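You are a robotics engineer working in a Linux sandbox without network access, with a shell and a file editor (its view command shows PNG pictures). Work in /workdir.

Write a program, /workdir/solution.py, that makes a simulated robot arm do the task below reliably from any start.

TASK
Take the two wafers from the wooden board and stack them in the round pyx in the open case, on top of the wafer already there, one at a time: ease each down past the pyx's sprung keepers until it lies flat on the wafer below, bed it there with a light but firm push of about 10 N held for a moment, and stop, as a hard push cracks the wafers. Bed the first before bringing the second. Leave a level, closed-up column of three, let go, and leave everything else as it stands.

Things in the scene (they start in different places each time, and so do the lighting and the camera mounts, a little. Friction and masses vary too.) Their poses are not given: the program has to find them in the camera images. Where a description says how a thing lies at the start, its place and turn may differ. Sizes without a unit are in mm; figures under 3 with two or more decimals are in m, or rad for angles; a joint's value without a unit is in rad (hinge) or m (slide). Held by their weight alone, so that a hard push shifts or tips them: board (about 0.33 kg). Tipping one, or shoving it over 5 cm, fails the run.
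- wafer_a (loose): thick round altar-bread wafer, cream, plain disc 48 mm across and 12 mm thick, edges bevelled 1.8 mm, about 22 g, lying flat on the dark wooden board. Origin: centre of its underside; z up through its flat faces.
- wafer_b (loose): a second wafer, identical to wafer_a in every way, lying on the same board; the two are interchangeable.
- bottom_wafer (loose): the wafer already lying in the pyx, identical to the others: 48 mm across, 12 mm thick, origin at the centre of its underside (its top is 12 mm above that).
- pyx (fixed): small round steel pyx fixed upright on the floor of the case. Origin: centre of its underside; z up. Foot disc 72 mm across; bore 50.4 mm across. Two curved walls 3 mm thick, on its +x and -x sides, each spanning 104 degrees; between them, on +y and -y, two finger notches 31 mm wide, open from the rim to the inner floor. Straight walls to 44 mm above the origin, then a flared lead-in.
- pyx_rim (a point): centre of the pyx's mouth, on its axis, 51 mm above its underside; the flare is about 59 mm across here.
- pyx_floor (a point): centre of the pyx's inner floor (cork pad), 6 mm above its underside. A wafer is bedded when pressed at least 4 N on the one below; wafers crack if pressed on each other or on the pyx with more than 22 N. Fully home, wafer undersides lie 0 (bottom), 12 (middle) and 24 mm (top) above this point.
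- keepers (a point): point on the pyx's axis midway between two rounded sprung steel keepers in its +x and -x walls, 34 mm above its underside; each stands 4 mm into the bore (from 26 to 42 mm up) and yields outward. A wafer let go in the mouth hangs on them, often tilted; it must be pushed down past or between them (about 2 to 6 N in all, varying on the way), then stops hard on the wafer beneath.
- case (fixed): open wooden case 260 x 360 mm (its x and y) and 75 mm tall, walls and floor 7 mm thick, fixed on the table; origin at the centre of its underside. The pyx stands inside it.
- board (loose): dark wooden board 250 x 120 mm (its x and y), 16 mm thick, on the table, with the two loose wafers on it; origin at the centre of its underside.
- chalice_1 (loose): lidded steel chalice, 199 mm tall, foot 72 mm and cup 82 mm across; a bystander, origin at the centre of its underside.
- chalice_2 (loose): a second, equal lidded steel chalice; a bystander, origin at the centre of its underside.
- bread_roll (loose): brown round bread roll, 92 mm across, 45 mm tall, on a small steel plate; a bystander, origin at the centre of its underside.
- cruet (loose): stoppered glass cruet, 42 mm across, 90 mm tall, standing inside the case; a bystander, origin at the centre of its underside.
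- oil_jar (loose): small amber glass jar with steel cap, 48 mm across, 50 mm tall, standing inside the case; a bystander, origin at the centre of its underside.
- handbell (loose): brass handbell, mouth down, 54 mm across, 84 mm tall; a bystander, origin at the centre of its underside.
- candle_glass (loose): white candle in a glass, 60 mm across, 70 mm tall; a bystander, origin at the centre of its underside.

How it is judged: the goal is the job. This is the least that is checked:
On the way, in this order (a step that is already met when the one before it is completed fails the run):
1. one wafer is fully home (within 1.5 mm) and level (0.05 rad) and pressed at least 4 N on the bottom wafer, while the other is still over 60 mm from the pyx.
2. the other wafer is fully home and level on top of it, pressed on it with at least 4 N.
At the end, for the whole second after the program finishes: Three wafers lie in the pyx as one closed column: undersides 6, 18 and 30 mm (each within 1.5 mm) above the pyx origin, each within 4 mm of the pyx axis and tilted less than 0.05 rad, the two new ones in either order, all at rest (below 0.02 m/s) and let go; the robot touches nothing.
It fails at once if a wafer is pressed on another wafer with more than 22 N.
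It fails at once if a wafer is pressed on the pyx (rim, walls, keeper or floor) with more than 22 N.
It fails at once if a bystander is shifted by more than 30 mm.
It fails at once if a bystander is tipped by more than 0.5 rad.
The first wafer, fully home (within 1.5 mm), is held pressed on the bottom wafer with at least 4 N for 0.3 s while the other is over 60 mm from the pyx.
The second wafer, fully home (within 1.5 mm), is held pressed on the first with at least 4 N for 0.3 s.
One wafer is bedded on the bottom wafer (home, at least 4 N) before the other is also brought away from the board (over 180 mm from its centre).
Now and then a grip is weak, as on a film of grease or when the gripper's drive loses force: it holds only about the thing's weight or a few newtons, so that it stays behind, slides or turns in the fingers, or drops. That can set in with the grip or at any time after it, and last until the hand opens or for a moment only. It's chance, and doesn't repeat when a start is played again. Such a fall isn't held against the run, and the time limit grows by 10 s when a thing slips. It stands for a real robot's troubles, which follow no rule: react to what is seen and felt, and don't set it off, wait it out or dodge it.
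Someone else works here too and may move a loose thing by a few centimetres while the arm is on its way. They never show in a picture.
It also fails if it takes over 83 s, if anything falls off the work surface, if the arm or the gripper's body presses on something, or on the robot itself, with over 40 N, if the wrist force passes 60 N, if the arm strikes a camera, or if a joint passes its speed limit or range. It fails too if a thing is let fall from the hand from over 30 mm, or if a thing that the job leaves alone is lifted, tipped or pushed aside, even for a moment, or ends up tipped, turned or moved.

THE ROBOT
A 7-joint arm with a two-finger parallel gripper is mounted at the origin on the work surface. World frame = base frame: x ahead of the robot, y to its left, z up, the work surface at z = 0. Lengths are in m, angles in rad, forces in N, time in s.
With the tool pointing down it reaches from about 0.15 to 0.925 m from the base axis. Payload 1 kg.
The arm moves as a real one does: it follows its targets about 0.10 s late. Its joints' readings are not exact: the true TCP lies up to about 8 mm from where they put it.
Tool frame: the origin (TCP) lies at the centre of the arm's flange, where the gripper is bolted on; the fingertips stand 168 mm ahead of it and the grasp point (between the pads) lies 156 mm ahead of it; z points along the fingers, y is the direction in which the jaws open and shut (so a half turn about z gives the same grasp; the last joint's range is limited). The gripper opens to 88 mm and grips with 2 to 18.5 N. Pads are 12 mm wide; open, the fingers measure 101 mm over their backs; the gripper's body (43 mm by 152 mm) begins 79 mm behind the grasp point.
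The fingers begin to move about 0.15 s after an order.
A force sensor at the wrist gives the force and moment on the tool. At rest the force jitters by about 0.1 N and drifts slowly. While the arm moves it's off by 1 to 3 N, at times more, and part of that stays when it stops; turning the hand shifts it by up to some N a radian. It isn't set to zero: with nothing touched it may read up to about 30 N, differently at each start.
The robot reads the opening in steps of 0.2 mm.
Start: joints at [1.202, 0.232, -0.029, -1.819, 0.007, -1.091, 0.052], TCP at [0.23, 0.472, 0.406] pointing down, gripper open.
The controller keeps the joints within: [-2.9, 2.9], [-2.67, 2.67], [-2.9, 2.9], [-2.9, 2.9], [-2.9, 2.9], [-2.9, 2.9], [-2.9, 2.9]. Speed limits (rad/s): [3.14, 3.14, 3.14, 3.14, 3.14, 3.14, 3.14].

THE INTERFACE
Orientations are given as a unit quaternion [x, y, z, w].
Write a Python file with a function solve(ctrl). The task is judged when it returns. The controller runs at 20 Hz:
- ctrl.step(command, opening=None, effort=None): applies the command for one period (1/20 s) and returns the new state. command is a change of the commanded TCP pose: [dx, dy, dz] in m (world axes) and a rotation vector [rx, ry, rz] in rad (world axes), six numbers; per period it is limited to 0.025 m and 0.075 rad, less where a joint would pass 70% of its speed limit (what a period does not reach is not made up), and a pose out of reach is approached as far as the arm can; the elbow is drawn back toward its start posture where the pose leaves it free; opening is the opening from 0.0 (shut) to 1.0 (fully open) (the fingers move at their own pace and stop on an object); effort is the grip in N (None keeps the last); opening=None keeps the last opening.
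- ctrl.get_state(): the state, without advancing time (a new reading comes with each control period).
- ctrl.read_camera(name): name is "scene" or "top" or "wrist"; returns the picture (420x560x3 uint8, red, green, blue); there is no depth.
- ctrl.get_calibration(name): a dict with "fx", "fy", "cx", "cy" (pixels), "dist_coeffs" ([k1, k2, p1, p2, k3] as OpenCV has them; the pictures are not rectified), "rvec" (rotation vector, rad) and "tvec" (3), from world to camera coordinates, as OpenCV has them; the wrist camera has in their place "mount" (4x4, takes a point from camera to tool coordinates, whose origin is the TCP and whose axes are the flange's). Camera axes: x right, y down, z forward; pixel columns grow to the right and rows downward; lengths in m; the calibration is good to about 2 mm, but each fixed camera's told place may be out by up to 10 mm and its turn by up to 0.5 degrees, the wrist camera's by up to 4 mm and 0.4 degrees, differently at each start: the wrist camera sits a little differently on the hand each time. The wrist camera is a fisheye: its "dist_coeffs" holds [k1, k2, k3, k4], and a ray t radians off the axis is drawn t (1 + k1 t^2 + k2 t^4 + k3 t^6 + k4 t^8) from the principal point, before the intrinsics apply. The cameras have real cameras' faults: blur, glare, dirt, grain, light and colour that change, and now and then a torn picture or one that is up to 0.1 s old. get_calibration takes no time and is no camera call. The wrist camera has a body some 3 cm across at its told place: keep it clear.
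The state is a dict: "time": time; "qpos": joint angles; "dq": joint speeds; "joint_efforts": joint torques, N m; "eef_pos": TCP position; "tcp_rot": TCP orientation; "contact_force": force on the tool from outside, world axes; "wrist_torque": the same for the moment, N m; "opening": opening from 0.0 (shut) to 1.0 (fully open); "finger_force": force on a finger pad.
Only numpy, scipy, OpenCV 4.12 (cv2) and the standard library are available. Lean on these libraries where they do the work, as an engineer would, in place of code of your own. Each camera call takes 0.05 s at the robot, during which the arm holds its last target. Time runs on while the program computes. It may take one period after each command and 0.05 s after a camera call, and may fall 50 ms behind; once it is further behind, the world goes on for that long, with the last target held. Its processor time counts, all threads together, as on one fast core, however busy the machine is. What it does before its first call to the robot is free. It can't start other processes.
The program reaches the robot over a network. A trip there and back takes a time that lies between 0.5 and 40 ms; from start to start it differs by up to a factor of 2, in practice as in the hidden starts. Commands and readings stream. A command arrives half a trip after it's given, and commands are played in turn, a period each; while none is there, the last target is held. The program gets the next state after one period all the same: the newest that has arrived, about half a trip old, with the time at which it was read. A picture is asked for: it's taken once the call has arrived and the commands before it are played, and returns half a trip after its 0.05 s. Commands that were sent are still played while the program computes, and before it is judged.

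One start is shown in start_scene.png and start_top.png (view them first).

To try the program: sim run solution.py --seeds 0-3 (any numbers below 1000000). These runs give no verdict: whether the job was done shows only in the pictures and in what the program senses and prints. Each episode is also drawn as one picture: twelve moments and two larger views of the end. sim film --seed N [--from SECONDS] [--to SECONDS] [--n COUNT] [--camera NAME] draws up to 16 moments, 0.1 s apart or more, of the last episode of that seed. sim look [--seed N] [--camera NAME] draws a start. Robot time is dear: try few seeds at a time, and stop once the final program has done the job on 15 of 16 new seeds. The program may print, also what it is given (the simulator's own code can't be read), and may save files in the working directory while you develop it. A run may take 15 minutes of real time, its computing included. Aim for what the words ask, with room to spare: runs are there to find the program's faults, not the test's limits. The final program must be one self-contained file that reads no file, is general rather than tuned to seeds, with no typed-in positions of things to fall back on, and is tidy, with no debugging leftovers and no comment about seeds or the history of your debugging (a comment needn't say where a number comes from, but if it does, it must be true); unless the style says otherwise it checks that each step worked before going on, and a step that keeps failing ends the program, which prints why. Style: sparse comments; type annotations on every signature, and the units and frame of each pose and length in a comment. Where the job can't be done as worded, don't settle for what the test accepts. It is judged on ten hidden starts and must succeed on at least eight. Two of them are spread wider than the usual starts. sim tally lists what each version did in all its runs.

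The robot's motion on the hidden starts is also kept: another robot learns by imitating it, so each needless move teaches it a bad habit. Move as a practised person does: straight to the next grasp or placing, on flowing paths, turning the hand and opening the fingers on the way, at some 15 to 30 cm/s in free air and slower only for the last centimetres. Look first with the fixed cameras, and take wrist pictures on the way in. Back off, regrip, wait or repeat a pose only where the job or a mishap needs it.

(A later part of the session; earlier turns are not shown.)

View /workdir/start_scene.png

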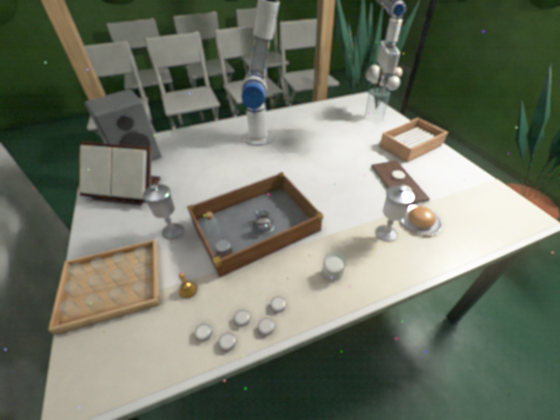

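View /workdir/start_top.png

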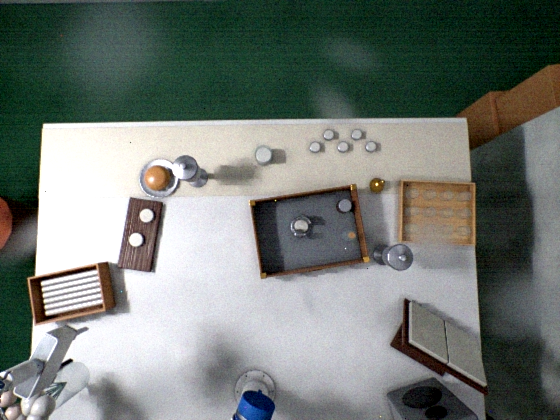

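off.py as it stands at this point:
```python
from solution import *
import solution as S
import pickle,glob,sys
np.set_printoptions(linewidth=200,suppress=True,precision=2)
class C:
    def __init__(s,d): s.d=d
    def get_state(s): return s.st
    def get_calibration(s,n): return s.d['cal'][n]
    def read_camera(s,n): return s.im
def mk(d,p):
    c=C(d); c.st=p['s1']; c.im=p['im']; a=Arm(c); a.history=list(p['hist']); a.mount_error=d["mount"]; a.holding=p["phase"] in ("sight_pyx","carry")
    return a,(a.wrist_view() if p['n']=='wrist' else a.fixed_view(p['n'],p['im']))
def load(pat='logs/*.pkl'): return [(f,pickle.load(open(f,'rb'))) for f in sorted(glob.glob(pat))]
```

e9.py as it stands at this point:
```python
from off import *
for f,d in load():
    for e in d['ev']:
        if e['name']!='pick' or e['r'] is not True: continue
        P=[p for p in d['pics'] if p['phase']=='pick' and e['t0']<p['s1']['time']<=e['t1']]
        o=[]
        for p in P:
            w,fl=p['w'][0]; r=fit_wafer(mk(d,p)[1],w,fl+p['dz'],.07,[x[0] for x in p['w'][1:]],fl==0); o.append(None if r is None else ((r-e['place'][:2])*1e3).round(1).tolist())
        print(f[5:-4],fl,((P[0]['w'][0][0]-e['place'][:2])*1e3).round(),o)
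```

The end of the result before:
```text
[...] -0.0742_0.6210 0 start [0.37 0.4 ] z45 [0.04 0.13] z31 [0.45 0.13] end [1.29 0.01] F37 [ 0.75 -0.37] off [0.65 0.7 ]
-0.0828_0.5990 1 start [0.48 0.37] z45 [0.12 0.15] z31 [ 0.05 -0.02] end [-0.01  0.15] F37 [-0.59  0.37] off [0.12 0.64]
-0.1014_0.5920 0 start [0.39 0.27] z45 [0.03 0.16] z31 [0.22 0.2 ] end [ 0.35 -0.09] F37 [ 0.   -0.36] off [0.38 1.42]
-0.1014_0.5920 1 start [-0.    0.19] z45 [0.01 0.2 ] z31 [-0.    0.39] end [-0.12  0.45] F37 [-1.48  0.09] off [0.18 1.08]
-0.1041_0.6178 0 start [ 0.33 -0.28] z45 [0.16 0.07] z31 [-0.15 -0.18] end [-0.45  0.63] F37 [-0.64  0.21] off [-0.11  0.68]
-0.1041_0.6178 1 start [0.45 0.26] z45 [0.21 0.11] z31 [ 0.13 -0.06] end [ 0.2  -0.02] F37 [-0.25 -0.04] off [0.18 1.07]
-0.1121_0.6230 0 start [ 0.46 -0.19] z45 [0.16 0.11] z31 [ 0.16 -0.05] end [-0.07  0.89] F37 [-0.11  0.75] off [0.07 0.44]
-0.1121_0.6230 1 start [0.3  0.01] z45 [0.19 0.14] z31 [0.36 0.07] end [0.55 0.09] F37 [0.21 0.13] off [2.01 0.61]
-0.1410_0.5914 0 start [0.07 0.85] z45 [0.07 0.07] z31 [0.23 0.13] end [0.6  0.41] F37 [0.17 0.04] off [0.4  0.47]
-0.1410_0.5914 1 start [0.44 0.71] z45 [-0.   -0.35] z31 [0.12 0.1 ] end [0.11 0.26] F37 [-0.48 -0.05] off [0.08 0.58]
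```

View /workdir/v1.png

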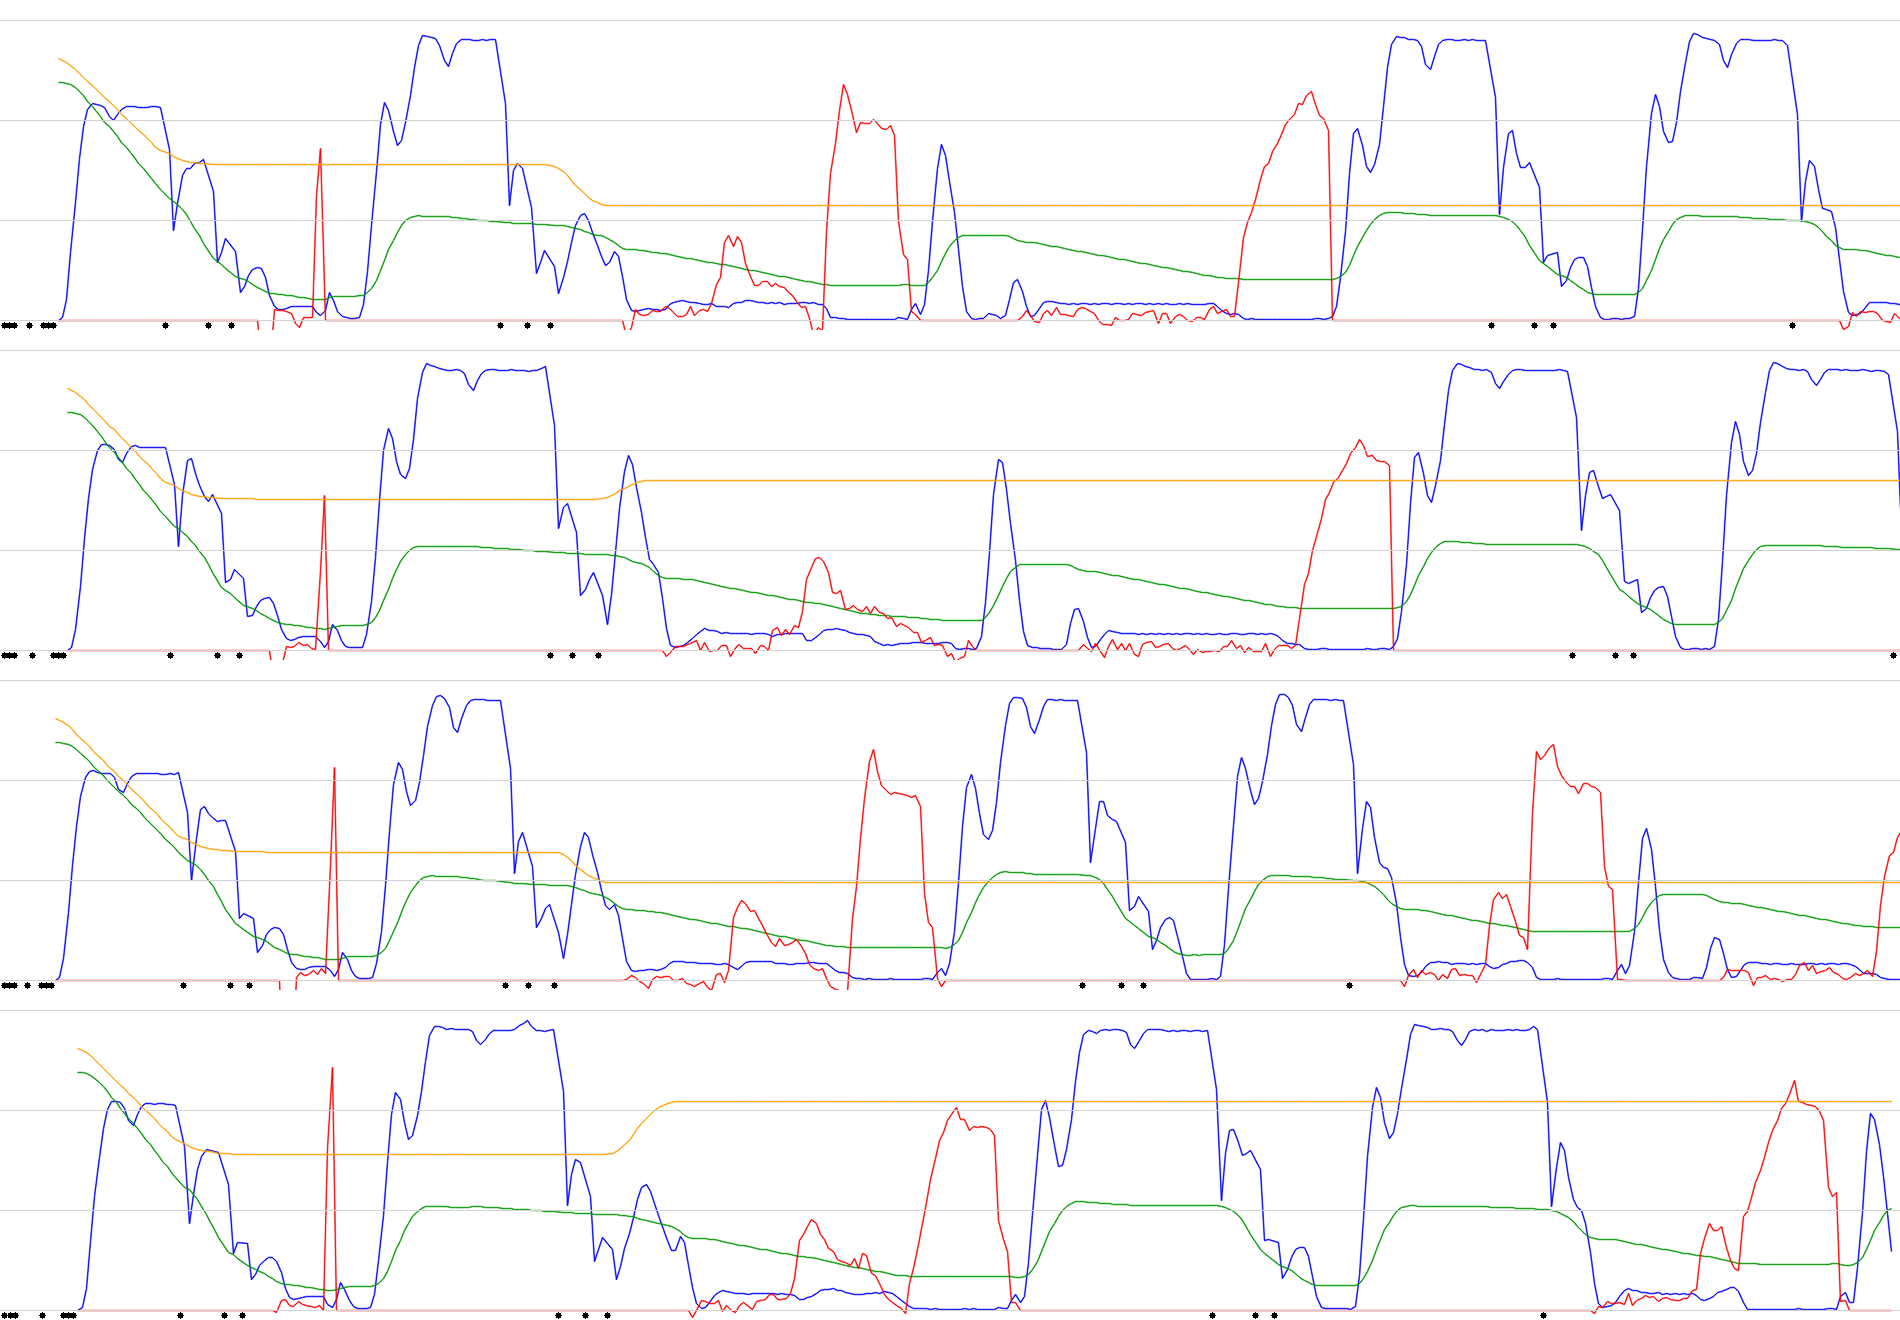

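```bash
cd /workdir; python3 - <<'E'
from off import *
for f,a,b in(('-0.1014_0.5920',13.9,16.6),('-0.0742_0.6210',3.8,7.4)):
    d=pickle.load(open(f'logs/{f}.pkl','rb'))
    print([(round(s['time'],2),int((s['eef_pos'][2]-.168)*1e3),round(s['opening']*88,1),round(s['finger_force'],1)) for t,s,ph,f0 in d['log'] if a<s['time']<b][::2])
E
sed -i "s/load()/load('[lo]*\/*.pkl')/" e9.py; python3 e9.py | awk '{print $1,$2,$3,$4,$5}' | grep -E "[2-9][0-9]\." | grep -vE "^\S+ \S+ \[ *-?1?[0-9]\. +-?1?[0-9]\.\]"; cat solution.py
```

```text
[(13.91, 25, 68.0, 0.0), (14.01, 24, 68.0, 0.0), (14.11, 24, 57.9, 0.0), (14.21, 25, 46.6, 18.5), (14.31, 25, 46.6, 18.5), (14.41, 26, 46.6, 18.5), (14.51, 39, 46.6, 18.5), (14.61, 60, 46.6, 18.5), (14.71, 80, 46.6, 18.5), (14.81, 95, 46.6, 18.5), (14.91, 103, 46.6, 18.5), (15.01, 104, 46.6, 18.5), (15.11, 104, 46.6, 18.5), (15.21, 103, 46.6, 18.5), (15.31, 103, 46.6, 18.5), (15.41, 103, 46.6, 18.5), (15.51, 102, 46.6, 18.5), (15.61, 101, 46.6, 18.5), (15.71, 100, 46.6, 18.5), (15.81, 100, 46.6, 18.5), (15.97, 99, 46.6, 18.5), (16.07, 97, 46.6, 10.4), (16.18, 93, 45.7, 18.3), (16.27, 85, 45.1, 18.1), (16.38, 76, 45.1, 18.1), (16.48, 71, 45.1, 18.1), (16.57, 70, 45.1, 18.1)]
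[(3.83, 20, 68.0, 0.0), (3.92, 23, 68.0, 0.0), (4.03, 23, 57.9, 0.0), (4.12, 23, 46.6, 18.5), (4.22, 24, 46.6, 18.5), (4.33, 27, 46.6, 18.5), (4.42, 39, 46.6, 18.5), (4.53, 59, 46.6, 18.5), (4.62, 79, 46.6, 18.5), (4.72, 94, 46.6, 18.5), (4.83, 102, 46.6, 18.5), (4.92, 104, 46.6, 18.5), (5.03, 103, 46.6, 18.5), (5.12, 103, 46.6, 18.5), (5.22, 103, 46.6, 18.5), (5.33, 102, 46.6, 18.5), (5.42, 101, 46.6, 18.5), (5.53, 100, 46.6, 18.5), (5.62, 99, 46.8, 10.4), (5.72, 99, 46.2, 18.5), (5.83, 98, 46.2, 18.5), (5.99, 97, 46.2, 18.5), (6.09, 96, 46.2, 18.5), (6.26, 96, 46.2, 18.5), (6.36, 95, 46.2, 18.5), (6.53, 94, 46.2, 18.5), (6.62, 94, 46.2, 18.5), (6.72, 92, 46.2, 18.5), (6.83, 90, 46.2, 18.5), (6.92, 87, 46.2, 18.5), (7.03, 84, 46.2, 18.5), (7.12, 82, 46.2, 18.5), (7.22, 77, 46.2, 18.5), (7.33, 71, 46.2, 18.5)]
-0.0828_0.5990 0.016 [-20. 1.] [[0.6,
0.0872_0.5873 0.016 [-2. 20.] [[-1.4,
"""Stack the two wafers from the board in the pyx and bed each with a light push.

Lengths are in m, angles in rad, forces in N. Places are in the world frame unless a comment
says otherwise. A hand pose is [x, y, z, yaw]: the point between the fingertips as the arm
reports it, with the tool pointing down and its x axis at yaw from the world's.
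"""
from __future__ import annotations

from dataclasses import dataclass, field, replace
from typing import Any

import cv2
import numpy as np
from scipy.ndimage import gaussian_filter1d, map_coordinates
from scipy.optimize import least_squares
from scipy.signal import fftconvolve
from scipy.spatial.transform import Rotation

Array = np.ndarray

# Things: sizes in m, heights in m above the work surface.
WAFER_RADIUS, WAFER_THICKNESS = 0.024, 0.012
BOARD_SIZE, BOARD_TOP = np.array([0.25, 0.12]), 0.016
CASE_SIZE, CASE_TOP, CASE_FLOOR = np.array([0.26, 0.36]), 0.075, 0.007
PYX_FLOOR, PYX_RIM, PYX_RADIUS = CASE_FLOOR + 0.006, CASE_FLOOR + 0.051, 0.042
PYX_WALL = np.radians(52)  # half the angle that a wall spans
CHALICE_RADIUS, CHALICE_TOP = 0.041, 0.199
WORK_CENTRE, WORK_RADIUS = np.array([0.45, 0.0]), 0.66  # m, world: the area that is searched

# Hand: lengths in m.
TIP = 0.168  # from the TCP to the fingertips
STROKE = 0.088
GAP_OPEN, GAP_RELEASE, GAP_EMPTY = 0.068, 0.060, 0.040
GRIP_HEIGHT = 0.0035  # fingertips above the underside of a held wafer
GRIP_FORCE = 18.5
SAG = 0.008  # the hand hangs this much lower than reported, per m of reach
# Upright cylinders that cover the hand: x, y (tool frame), radius, underside above the tips.
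HAND_SHAPE = np.array(
    [[0, y, 0.009, 0] for y in (-0.036, 0.036)]
    + [[0, y, 0.012, 0.04] for y in (-0.042, 0.042)]
    + [[0, y, 0.016, 0.075] for y in (-0.06, -0.04, 0.04, 0.06)]
    + [[0, y, 0.03, 0.091] for y in (-0.056, -0.028, 0, 0.028, 0.056)]
    + [[0.04, 0.005, 0.028, 0.128], [0.07, 0.01, 0.024, 0.128], [0, 0, 0.055, 0.15],
       [0, 0, WAFER_RADIUS, 0]])
# Outline of the open +y finger as the wrist camera sees it (m, tool frame); samples per side.
FINGER_OUTLINE = 1e-3 * np.array([[-4.5, 47, 120], [-4.5, 44.6, 120], [-4.5, 44.6, 167.5],
                                  [5, 45, 167.5], [6, 46, 168], [6, 50.3, 168], [6, 52.6, 128]])
FINGER_SAMPLES = (2, 10, 3, 0, 3, 6)
PYX_SIGHT_BIAS = np.array([0.001, -0.0005])  # m, along the hand's yaw and to its left

# Motion.
PERIOD = 0.05  # s
CRUISE = 0.28  # m/s
ACCELERATION, BRAKING = 1.0, 0.5  # m/s^2
POSE_METRIC = np.array([1, 1, 1, 0.22])  # a turn of 1 rad counts as 0.22 m
CARRY_HEIGHT, HIGH_CARRY = 0.098, 0.125  # m, fingertips above the work surface
PICTURE_AGE = 0.06  # s, from the exposure to the state that follows the picture
BED_FORCE, BED_TIME = 10.0, 0.6  # N, s
OVERRUN = 0.004  # m, past the seat, at which a push is given up
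JOLT = 10.0  # N, a sudden change of force that ends a free move
TRIES = 4


class Failure(Exception):
    """A step keeps failing."""


class Mishap(Exception):
    """Something went wrong that another attempt may mend."""


def turn(angle: float) -> Array:
    return np.array([[np.cos(angle), -np.sin(angle)], [np.sin(angle), np.cos(angle)]])


def half_turn(angle: Any) -> Any:
    """The equal angle, for a thing that looks the same after a half turn, within +-pi/2."""
    return (angle + np.pi / 2) % np.pi - np.pi / 2


def grid(half: int, step: float) -> Array:
    """Offsets (m) of a square grid, shaped (row, column, xy)."""
    ticks = np.arange(-half, half + 1) * step
    return np.stack(np.meshgrid(ticks, ticks), -1)


def slopes(image: Array) -> tuple[Array, Array]:
    return cv2.Sobel(image, -1, 1, 0, scale=1 / 8), cv2.Sobel(image, -1, 0, 1, scale=1 / 8)


def peaks(score: Array, places: Array, count: int, apart: float) -> list[tuple[float, Array]]:
    """The best scores with their places (m), at least `apart` (m) from one another."""
    score, found = score.copy(), []
    for _ in range(count):
        best = np.unravel_index(score.argmax(), score.shape)
        found.append((float(score[best]), places[best]))
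        score[np.linalg.norm(places - places[best], axis=-1) < apart] = -np.inf
    return found


class View:
    """A picture with its camera; rotation and shift (m) take world to camera coordinates."""

    def __init__(self, image: Array, calibration: dict, rotation: Array, shift: Array) -> None:
        self.image, self.rotation, self.shift = image, rotation, shift
        self.grey = cv2.transform(np.float32(image), np.full((1, 3), 1 / 3))
        self.tone = np.log(self.grey + 20)
        self.clear = np.ones_like(self.grey)  # 0 where the hand is in the picture
        self.eye = -rotation.T @ shift  # m, world
        self.lens = cv2.fisheye if "mount" in calibration else cv2
        self.distortion = np.asarray(calibration["dist_coeffs"], float)
        self.matrix = np.array([[calibration["fx"], 0, calibration["cx"]],
                                [0, calibration["fy"], calibration["cy"]], [0, 0, 1]])

    def project(self, points: Array) -> Array:
        """Pixels of points (m, world)."""
        local = points.reshape(1, -1, 3) @ self.rotation.T + self.shift
        pixels = self.lens.projectPoints(local, np.zeros(3), np.zeros(3), self.matrix,
                                         self.distortion)[0]
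        return pixels.reshape(*points.shape[:-1], 2)

    def plan(self, centre: Array, z: float, half: int, step: float, yaw: float = 0.0,
             layer: Array | None = None) -> Array:
        """The picture laid on the level z (m) at centre + grid(half, step), turned by yaw."""
        axes = np.vstack([turn(yaw) * step, [0, 0]])
        corner = np.r_[centre, z] - axes @ [half, half]
        warp = np.column_stack([self.rotation @ axes, self.rotation @ corner + self.shift])
        maps = self.lens.initUndistortRectifyMap(
            self.matrix, self.distortion, np.linalg.inv(warp), np.eye(3),
            (2 * half + 1, 2 * half + 1), cv2.CV_32FC1)
        return cv2.remap(self.tone if layer is None else layer, *maps, cv2.INTER_LINEAR,
                         borderMode=cv2.BORDER_REPLICATE)


@dataclass
class Rectangle:
    centre: Array  # m, world
    yaw: float
    size: Array  # m, along its own x and y

    def depth(self, points: Array) -> Array:
        """How far (m) points lie inside; negative outside."""
        return (self.size / 2 - abs((points - self.centre) @ turn(self.yaw))).min(-1)

    def outline(self, count: int) -> Array:
        """Points (m, world) along the edge, `count` to a side."""
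        corners = np.array([[1, 1], [-1, 1], [-1, -1], [1, -1]]) * self.size / 2
        points = np.linspace(corners, np.roll(corners, 1, 0), count, endpoint=False)
        return self.centre + points.reshape(-1, 2) @ turn(self.yaw).T


def match_rectangle(view: View, guess: Rectangle, z: float, half: int, step: float,
                    turns: Array) -> tuple[float, Rectangle]:
    """Best dark rectangle at height z (m) within grid(half, step), turned from the guess."""
    smooth, found = cv2.GaussianBlur(view.tone, (0, 0), 0.8), []
    for yaw in guess.yaw + turns:
        plan = view.plan(guess.centre, z, half, step, yaw, smooth)
        gx, gy = (np.tanh(8 * g) for g in slopes(plan))
        for quarter, sides in enumerate((guess.size, guess.size[::-1])):
            a, b = np.round(sides / 2 / step).astype(int)
            ex, ey = cv2.blur(gx, (1, 2 * b - 1)), cv2.blur(gy, (2 * a - 1, 1))
            edges = np.array([-ex[b:-b, :-2 * a], ex[b:-b, 2 * a:],
                              -ey[:-2 * b, a:-a], ey[2 * b:, a:-a]])
            _, score, _, cell = cv2.minMaxLoc(edges.mean(0) + edges.min(0))
            centre = guess.centre + turn(yaw) @ (np.add(cell, (a, b)) - half) * step
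            found.append((score, Rectangle(centre, half_turn(yaw + quarter * np.pi / 2),
                                           guess.size)))
    return max(found, key=lambda item: item[0])


def refine_rectangle(view: View, guess: Rectangle, z: float) -> tuple[float, Rectangle]:
    half = int((guess.size.max() / 2 + 0.05) / 0.004)
    return match_rectangle(view, guess, z, half, 0.004, np.linspace(-0.08, 0.08, 9))


def find_rectangle(view: View, size: Array, z: float) -> tuple[float, Rectangle]:
    """The dark rectangle of this size (m) at height z (m), anywhere within the arm's reach."""
    anywhere = Rectangle(WORK_CENTRE, 0.0, size)
    _, rough = match_rectangle(view, anywhere, z, int(WORK_RADIUS / 0.0075), 0.0075,
                               np.arange(0, np.pi / 2, 0.07))
    return refine_rectangle(view, rough, z)


def disc_scores(view: View, centre: Array, z: float, half: int, step: float,
                radius: float) -> Array:
    """Contrast of a bright disc (m) at each cell of a plan, taken on its weaker sides."""
    plan, band = view.plan(centre, z, half, step), 0.007
    offsets = grid(int((radius + band) / step) + 1, step)
    beyond = np.linalg.norm(offsets, axis=-1) - radius
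    bearing = np.arctan2(offsets[..., 1], offsets[..., 0])
    sectors = np.cos(bearing - np.arange(8)[:, None, None] * np.pi / 4) > np.cos(np.pi / 7)
    inner = sectors & (beyond < -0.15 * band) & (beyond > -1.2 * band)
    outer = sectors & (beyond > 0.15 * band) & (beyond < band)
    kernels = inner / inner.sum((1, 2), keepdims=True) - outer / outer.sum((1, 2), keepdims=True)
    contrast = fftconvolve(np.broadcast_to(plan, (8, *plan.shape)), np.float32(kernels), "same",
                           axes=(1, 2))
    return np.sort(contrast, axis=0)[:5].mean(0)


def ring_scores(view: View, centre: Array, z: float, half: int, step: float,
                radius: float, grain: float = 0.02) -> Array:
    """Share of a circle (m) that runs along edges, light or dark, at each cell of a plan."""
    gx, gy = slopes(cv2.GaussianBlur(view.plan(centre, z, half, step), (0, 0), 0.7))
    weight = view.plan(centre, z, half, step, layer=view.clear) / (gx * gx + gy * gy + grain ** 2)
    offsets = grid(int(radius / step) + 3, step)
    ring = np.float32(np.exp(-((np.linalg.norm(offsets, axis=-1) - radius) / (0.9 * step)) ** 2))
    double = np.float32(2 * np.arctan2(offsets[..., 1], offsets[..., 0]))
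    return (cv2.filter2D((gx * gx - gy * gy) * weight, -1, ring * np.cos(double))
            + cv2.filter2D(2 * gx * gy * weight, -1, ring * np.sin(double))) / ring.sum()


def find_discs(view: View, area: Rectangle, margin: float, z: float, radius: float,
               count: int, ring: float | None = None) -> list[tuple[float, Array]]:
    """Bright discs at height z, `margin` inside the area, perhaps within a ring (all in m)."""
    step = 0.002
    half = int(np.linalg.norm(area.size) / 2 / step) + 10
    places = area.centre + grid(half, step)
    score = disc_scores(view, area.centre, z, half, step, radius)
    if ring is not None:
        score += 0.3 * ring_scores(view, area.centre, z + 0.005, half, step, ring)
    return peaks(np.where(area.depth(places) > margin, score, -1), places, count, 0.04)


def find_chalices(views: list[View], taken: list[Rectangle]) -> list[Array]:
    """Likely places (m, world) of the chalices, from the circles of foot and cup."""
    centre, half, step = WORK_CENTRE, int(WORK_RADIUS / 0.004), 0.004
    places, score = centre + grid(half, step), 0
    for view in views:
        rings = (ring_scores(view, centre, 0.165, half, step, CHALICE_RADIUS)
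                 + ring_scores(view, centre, 0.004, half, step, 0.036))
        score = score + cv2.dilate(rings, np.ones((5, 5)))
    for area in taken:
        score[area.depth(places) > -0.02] = -1
    found = peaks(cv2.blur(score, (3, 3)), places, 4, 0.08)
    return [place for value, place in found if value > found[1][0] - 0.15]


def mount_error(view: View) -> Array:
    """The wrist camera's true less its told place (m, tool frame); the view is in that frame."""
    gradient = slopes(cv2.GaussianBlur(view.tone, (0, 0), 0.6))
    best = np.zeros(3)
    for step, half in ((0.001, 4), (0.00025, 4)):
        ticks = np.arange(-half, half + 1) * step
        errors = best + np.stack(np.meshgrid(ticks, ticks, ticks[::2]), -1).reshape(-1, 3)
        score = -0.2 * ((errors * 1e3) ** 2).sum(1)
        for side in (1, -1):
            corners = view.project(FINGER_OUTLINE * [1, side, 1] - errors[:, None])
            for k, count in enumerate(FINGER_SAMPLES):
                along = corners[:, k + 1] - corners[:, k]
                share = np.arange(1, count + 1)[:, None] / (count + 1)
                u, v = np.moveaxis(corners[:, k, None] + share * along[:, None], -1, 0)
                gx, gy = (map_coordinates(g, [v, u], order=1) for g in gradient)
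                outward = side * (gx * along[:, 1:] - gy * along[:, :1])
                score += np.arcsinh(16 * outward / np.hypot(*along.T)[:, None]).sum(1)
        best = errors[score.argmax()]
    return best


def fit_wafer(view: View, guess: Array, floor: float, reach: float, avoid: list[Array],
              pale: bool = False) -> Array | None:
    """Centre (m, world) of the wafer within `reach` (m) of the guess whose underside is at the
    height `floor` (m). On a pale ground only its shaded edge shows."""
    z, step = floor + WAFER_THICKNESS - 0.001, 0.002 if pale else 0.003
    half = int((reach + 0.034) / step)
    places = guess + grid(half, step)
    away = np.linalg.norm(places - guess, axis=-1)
    area = (view, guess, z, half, step, WAFER_RADIUS)
< truncated lines 272-649 >
...  arm.glide(via, max(0.05, until - np.linalg.norm((goal - via) * POSE_METRIC)))
        arm.glide(goal, until)

    def sight_wafer(self, wafer: Wafer, view: View) -> bool:
        """Correct the wafer's place from a wrist picture."""
        others = [other.centre for other in self.wafers if other is not wafer]
        found = fit_wafer(view, wafer.centre, self.reported(wafer.centre, wafer.floor), 0.07,
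                          others, pale=wafer.floor == 0)
        if found is not None:
            wafer.centre = found
        return found is not None

    def reach(self, wafer: Wafer) -> float | None:
        """Bring the open fingers just above the wafer, by sight. Returns the hand's yaw."""
        arm = self.arm
        yaw = self.grasp_yaw(wafer)
        arm.gap = GAP_OPEN
        self.travel(self.pose(wafer.centre, CARRY_HEIGHT, yaw), 0.06)
        view = arm.wrist_view()
        for each in self.wafers:
            self.sight_wafer(each, view)
        yaw = self.grasp_yaw(wafer)
        near_wall = self.case.depth(wafer.centre) > -0.08
        arm.glide(self.pose(wafer.centre, CARRY_HEIGHT - 0.01, yaw), 0.008 if near_wall else 0.03)
        for until, speed in [(0.022, 0.16), (0.004, 0.09)] + [(0.001, 0.09)] * TRIES:
            aim = wafer.centre
            arm.glide(self.pose(aim, wafer.floor + 0.02, yaw), until, speed)
            seen = self.sight_wafer(wafer, arm.wrist_view())
            moved = np.linalg.norm(wafer.centre - aim)
            if seen and moved < 0.0025 and until < 0.01:
                return yaw
            if moved > 0.012:
                yaw = self.grasp_yaw(wafer)
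        return None

    def feel_floor(self, wafer: Wafer) -> bool:
        """Touch down beside the wafer to learn the height of what it lies on."""
        arm = self.arm
        for count in range(48):
            drift = np.clip(4 * (wafer.centre - arm.target[:2]), -0.01, 0.01)
            arm.step(np.r_[drift, -0.013, 0])
            if count == 2:
                arm.zero_force()
            if count > 2 and arm.force[2] > 3:
                error = arm.place[2] - self.reported(wafer.centre, wafer.floor)
                arm.ease(GRIP_HEIGHT)
                if not self.board_felt and abs(error) < 0.009:
                    self.z_error, self.board_felt = self.z_error + error, True
                    return True
                return abs(error) < 0.004
        return False

    def pick(self, wafer: Wafer) -> bool:
        arm = self.arm
        yaw = self.reach(wafer)
        if yaw is None:
            return False
        if not self.board_felt or wafer.floor != BOARD_TOP:
            if wafer.floor == BOARD_TOP:
                arm.glide(self.pose(wafer.centre, BOARD_TOP + 0.005, yaw), 0.002, 0.05)
            if not self.feel_floor(wafer):
                return False
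        arm.glide(self.pose(wafer.centre, wafer.floor + GRIP_HEIGHT, yaw), 0, 0.06)
        arm.gap = 0.0
        for _ in range(20):
            arm.rest(PERIOD)
            gaps = [state["opening"] * STROKE for state in arm.history[-2:]]
            if max(gaps) < 2 * WAFER_RADIUS + 0.002 and np.ptp(gaps) < 0.001:
                break
        wafer.grip = arm.place[2] - self.reported(wafer.centre, wafer.floor)
        arm.holding = abs(arm.opening - 2 * WAFER_RADIUS) < 0.004
        return arm.holding

    def sits_level(self, wafer: Wafer, view: View) -> bool:
        """Check that the held wafer has not turned, and note where it is between the fingers."""
        for _ in range(3):
            in_hand = self.arm.tool_view(view.image, upright=True)
            found = fit_wafer(in_hand, np.zeros(2), -wafer.grip, 0.009, [])
            if found is not None:
                # The grasp was centred by sight, so a small offset is half noise.
                wafer.offset = found * [0.5 if abs(found[0]) < 0.002 else 1, 1]
                return True
            view = self.arm.wrist_view()
        return False

    def sight_pyx(self) -> View:
        """Sweep in with the wrist camera passing over the pyx, and fit its place and turn."""
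        arm = self.arm
        lookout = self.pose(self.pyx - turn(self.pyx_yaw) @ [0.055, 0], CARRY_HEIGHT - 0.008,
                            self.pyx_yaw)
        self.travel(lookout, 0.06)
        sights = []
        for until, speed in [(0.06, CRUISE), (0.02, 0.14)] + [(0.002, 0.08)] * TRIES:
            arm.glide(lookout, until, speed)
            view = arm.wrist_view()
            sights.append(PyxSight(view, self.pyx, self.reported(self.pyx, CASE_FLOOR)))
            if until < 0.01:
                centre, yaw, sure = fit_pyx(sights, self.blocked_yaws)
                if sure:
                    break
        self.pyx = centre - turn(lookout[3]) @ PYX_SIGHT_BIAS
        self.pyx_yaw = self.case.yaw + half_turn(yaw - self.case.yaw)
        self.pyx_known = True
        return view

    def carry(self, wafer: Wafer) -> bool:
        """Bring the held wafer over the pyx's mouth, with the fingers over the notches."""
        arm = self.arm
        if self.pyx_known:
            self.travel(self.pose(self.pyx, CARRY_HEIGHT - 0.005, self.pyx_yaw), 0.055)
            view, height, until = arm.wrist_view(), CARRY_HEIGHT - 0.012, 0.025
        else:
            view, height, until = self.sight_pyx(), PYX_RIM + 0.02, 0.012
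        if not self.sits_level(wafer, view) and not wafer.regripped:
            return False
        place = self.pyx - turn(self.pyx_yaw) @ wafer.offset
        arm.glide(self.pose(place, height, self.pyx_yaw), until)
        arm.glide(self.pose(place, PYX_RIM + GRIP_HEIGHT + 0.004, self.pyx_yaw), 0, 0.1)
        return True

    def push(self, height: float, mouth: float = np.inf) -> Stop:
        """Sink the fingertips toward a true height (m), yielding sideways; bed what stops them.
        A stop more than `mouth` (m) above that height is the rim, and is not pressed on."""
        arm = self.arm
        arm.rest(0.1)
        arm.zero_force()
        seat = self.reported(arm.place[:2], height) + self.pyx_z_error
        slow_below, loaded_at = seat + 0.0035, arm.place[2]
        held, forces = 0.0, [0.0, 0.0]
        for _ in range(round(8 / PERIOD)):
            force, z = arm.force, arm.place[2]
            if z < seat - OVERRUN or held >= BED_TIME or (z > seat + mouth and force[2] > 7):
                break
            short = BED_FORCE - force[2] - (force[2] - forces[-2])  # N, a moment from now
            forces.append(force[2])
            if force[2] < 0.55 * BED_FORCE:
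                loaded_at = z
            if z < slow_below:
                sink = min(short * (0.0007 if short > 5 else 0.0004), 0.007)
            else:
                sink = np.clip(0.003 * (BED_FORCE - force[2]), 0, 0.016)
            if force[2] > (1.3 if z < slow_below else 0.75) * BED_FORCE:
                # A stop met at speed: give back part of the target's lead on the hand.
                sink = min(sink, 0.4 * (arm.target[2] - z) / PERIOD)
                slow_below = max(slow_below, z + 0.001)
            side = np.linalg.norm(force[:2])
            yielding = (0.003 if force[2] < 0.6 * BED_FORCE else 0.001) * max(0, side - 0.8)
            arm.step(np.r_[force[:2] * min(yielding, 0.01) / max(side, 1e-6), -sink, 0])
            still = abs(arm.state["eef_pos"][2] - arm.history[-5]["eef_pos"][2]) < 0.0003
            held = held + PERIOD if still and force[2] > 0.8 * BED_FORCE else 0.0
        above = arm.place[2] - seat
        hard = held >= BED_TIME and loaded_at - arm.place[2] < 0.0009
        arm.ease(0)
        return Stop(above, hard)

    def let_go(self) -> None:
        arm = self.arm
        arm.holding, arm.gap = False, GAP_RELEASE
        for _ in range(20):
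            arm.rest(PERIOD)
            if arm.opening > 2 * WAFER_RADIUS + 0.004:
                return
        raise Failure("the fingers do not open")

    def set_down(self, wafer: Wafer) -> None:
        """Lay a wafer that has turned in the fingers back where it was picked up."""
        yaw = self.grasp_yaw(wafer)
        self.travel(self.pose(wafer.centre, CARRY_HEIGHT, yaw), 0.01)
        self.arm.glide(self.pose(wafer.centre, wafer.floor + 0.03, yaw), 0, 0.15)
        self.push(wafer.floor + GRIP_HEIGHT + 0.003)
        self.let_go()
        wafer.regripped = True

    def press_home(self, seat: float) -> bool:
        """Bed a wafer left in the pyx on `seat` (m, true height) with the shut fingertips.
        False if they find no wafer there."""
        arm = self.arm
        for aside in (0.0, 0.008, -0.008):
            self.rise(PYX_RIM + 0.022, 0.003)
            arm.gap = 0.0
            place = self.pyx + turn(self.pyx_yaw) @ [aside, 0]
            arm.glide(self.pose(place, PYX_RIM + 0.022, self.pyx_yaw))
            for _ in range(20):
                if arm.opening > 0.004:
                    arm.rest(PERIOD)
            arm.glide(self.pose(place, PYX_RIM + 0.014, self.pyx_yaw), 0, 0.05)
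            stop = self.push(seat + WAFER_THICKNESS)
            if stop.above < -OVERRUN:
                return False
            if stop.hard and stop.above < (0.003 if len(self.wafers) == 2 else 0.0018):
                self.pyx_z_error += stop.above
                return True
        raise Failure("a wafer stays proud in the pyx under the bedding push")

    def note_bystanders(self) -> None:
        """List the round things that stood off the board at the start."""
        half, step = int(WORK_RADIUS / 0.003), 0.003
        places = WORK_CENTRE + grid(half, step)
        score = np.max([ring_scores(self.first_top, WORK_CENTRE, 0.05, half, step, radius)
                        for radius in (0.019, 0.024, 0.029)], axis=0)
        score[(self.board.depth(places) > -0.02)
              | (np.linalg.norm(places - self.pyx, axis=-1) < 0.06)] = 0
        self.bystanders = [place for value, place in peaks(score, places, 16, 0.04) if value > 0.6]

    def spot_wafer(self, around: Array, reach: float, least: float) -> Wafer | None:
        """The stray wafer within `reach` (m) of a place (m, world), if it scores `least`."""
        view, step = self.arm.wrist_view(), 0.002
        score, board = refine_rectangle(view, self.board, self.reported(around, BOARD_TOP))
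        if score > 1.0:
            self.board = board
        score, case = refine_rectangle(view, self.case, self.reported(around, CASE_TOP))
        if score > 1.0:
            self.case = case
        half = int(reach / step)
        places = around + grid(half, step)
        floors = np.where(self.board.depth(places) > 0, BOARD_TOP,
                          np.where(self.case.depth(places) > 0, CASE_FLOOR, 0.0))
        scores = np.zeros(floors.shape)
        for floor in np.unique(floors):
            area = (around, self.reported(around, floor + 0.011), half, step, WAFER_RADIUS)
            level = ring_scores(view, *area, 0.008)
            if floor > 0:
                level += np.clip(2 * disc_scores(view, *area) - 0.3, -0.5, 0.2)
            scores = np.where(floors == floor, level, scores)
        scores -= 0.5 * np.linalg.norm(places - around, axis=-1)
        higher = places + (view.eye[:2] - places) * 0.04 / view.eye[2]
        for thing in self.bystanders + self.chalices:
            scores[np.linalg.norm(higher - thing, axis=-1) < 0.05] = -1
        for thing in [self.pyx] + [wafer.centre for wafer in self.wafers[1:]]:
            scores[np.linalg.norm(places - thing, axis=-1) < 0.04] = -1
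        best = np.unravel_index(scores.argmax(), scores.shape)
        return Wafer(places[best], float(floors[best])) if scores[best] > least else None

    def recover(self, seat: float) -> bool:
        """Find the wafer that is not in the fingers. True if it was in the pyx and is bedded."""
        arm = self.arm
        lost_at = np.asarray(arm.history[-3]["eef_pos"])[:2]
        to_pyx = np.linalg.norm(lost_at - self.pyx) if self.pyx_known else np.inf
        arm.brake()
        if to_pyx < 0.008 and self.press_home(seat):
            return True
        arm.gap = GAP_OPEN
        self.rise(CARRY_HEIGHT - 0.008)
        if not self.bystanders:
            self.note_bystanders()
        arm.rest(0.3)
        found = self.spot_wafer(lost_at, 0.2, 0.6)
        if found is None and 0.008 <= to_pyx < 0.06 and self.press_home(seat):
            return True
        arm.gap = GAP_OPEN
        high = CHALICE_TOP + 0.015
        for place, height, reach in ((lost_at, CARRY_HEIGHT, 0.2), (lost_at, high, 0.28),
                                     (self.board.centre, high, 0.24),
                                     (self.case.centre, high, 0.22)):
            if found is None:
                yaw = np.arctan2(place[1], place[0])
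                self.travel(self.pose(place - turn(yaw) @ [0.06, 0], height, yaw), 0)
                arm.rest(0.1)
                found = self.spot_wafer(place, reach, 0.4)
        if found is None:
            raise Failure("the wafer that left the fingers is nowhere to be seen")
        self.wafers[0] = replace(found, regripped=self.wafers[0].regripped)
        return False

    def attempt(self, seat: float) -> None:
        """One go at bedding the next wafer on `seat` (m, true height), holding it throughout."""
        arm, wafer = self.arm, self.wafers[0]
        if not arm.holding and not self.pick(wafer):
            raise Mishap("the wafer was not picked up")
        if not self.carry(wafer):
            self.set_down(wafer)
            raise Mishap("the wafer had turned in the fingers and was put back")
        mouth = PYX_RIM - 0.009 - seat
        stop = self.push(seat + wafer.grip, mouth)
        if stop.above > mouth:
            self.pyx_known = False
            self.blocked_yaws.append(self.pyx_yaw)
            raise Mishap("the pyx's rim was in the way")
        if not stop.hard or abs(stop.above) > 0.0015:
            self.let_go()
            raise Mishap("the wafer slid or tilted in the fingers on its way down")
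        self.pyx_z_error += stop.above
        self.pyx = arm.place[:2] + turn(self.pyx_yaw) @ wafer.offset
        self.let_go()

    def stack(self, seat: float) -> None:
        """Bed the next wafer on `seat` (m, true height), whatever befalls it on the way."""
        lost = False
        for _ in range(TRIES + 1):
            try:
                if not (lost and self.recover(seat)):
                    self.attempt(seat)
                self.wafers.pop(0)
                return
            except Mishap as mishap:
                print(f"At {self.arm.state['time']:.1f} s {mishap}.")
                lost = not self.arm.holding
        raise Failure(f"a wafer was not bedded in {TRIES + 1} attempts")

    def run(self) -> None:
        for level in (1, 2):
            self.stack(PYX_FLOOR + level * WAFER_THICKNESS)
        self.rise(CARRY_HEIGHT)


def solve(ctrl: Any) -> None:
    try:
        Job(ctrl).run()
    except (Failure, Mishap) as failure:
        print(f"Stopped: {failure}")
```

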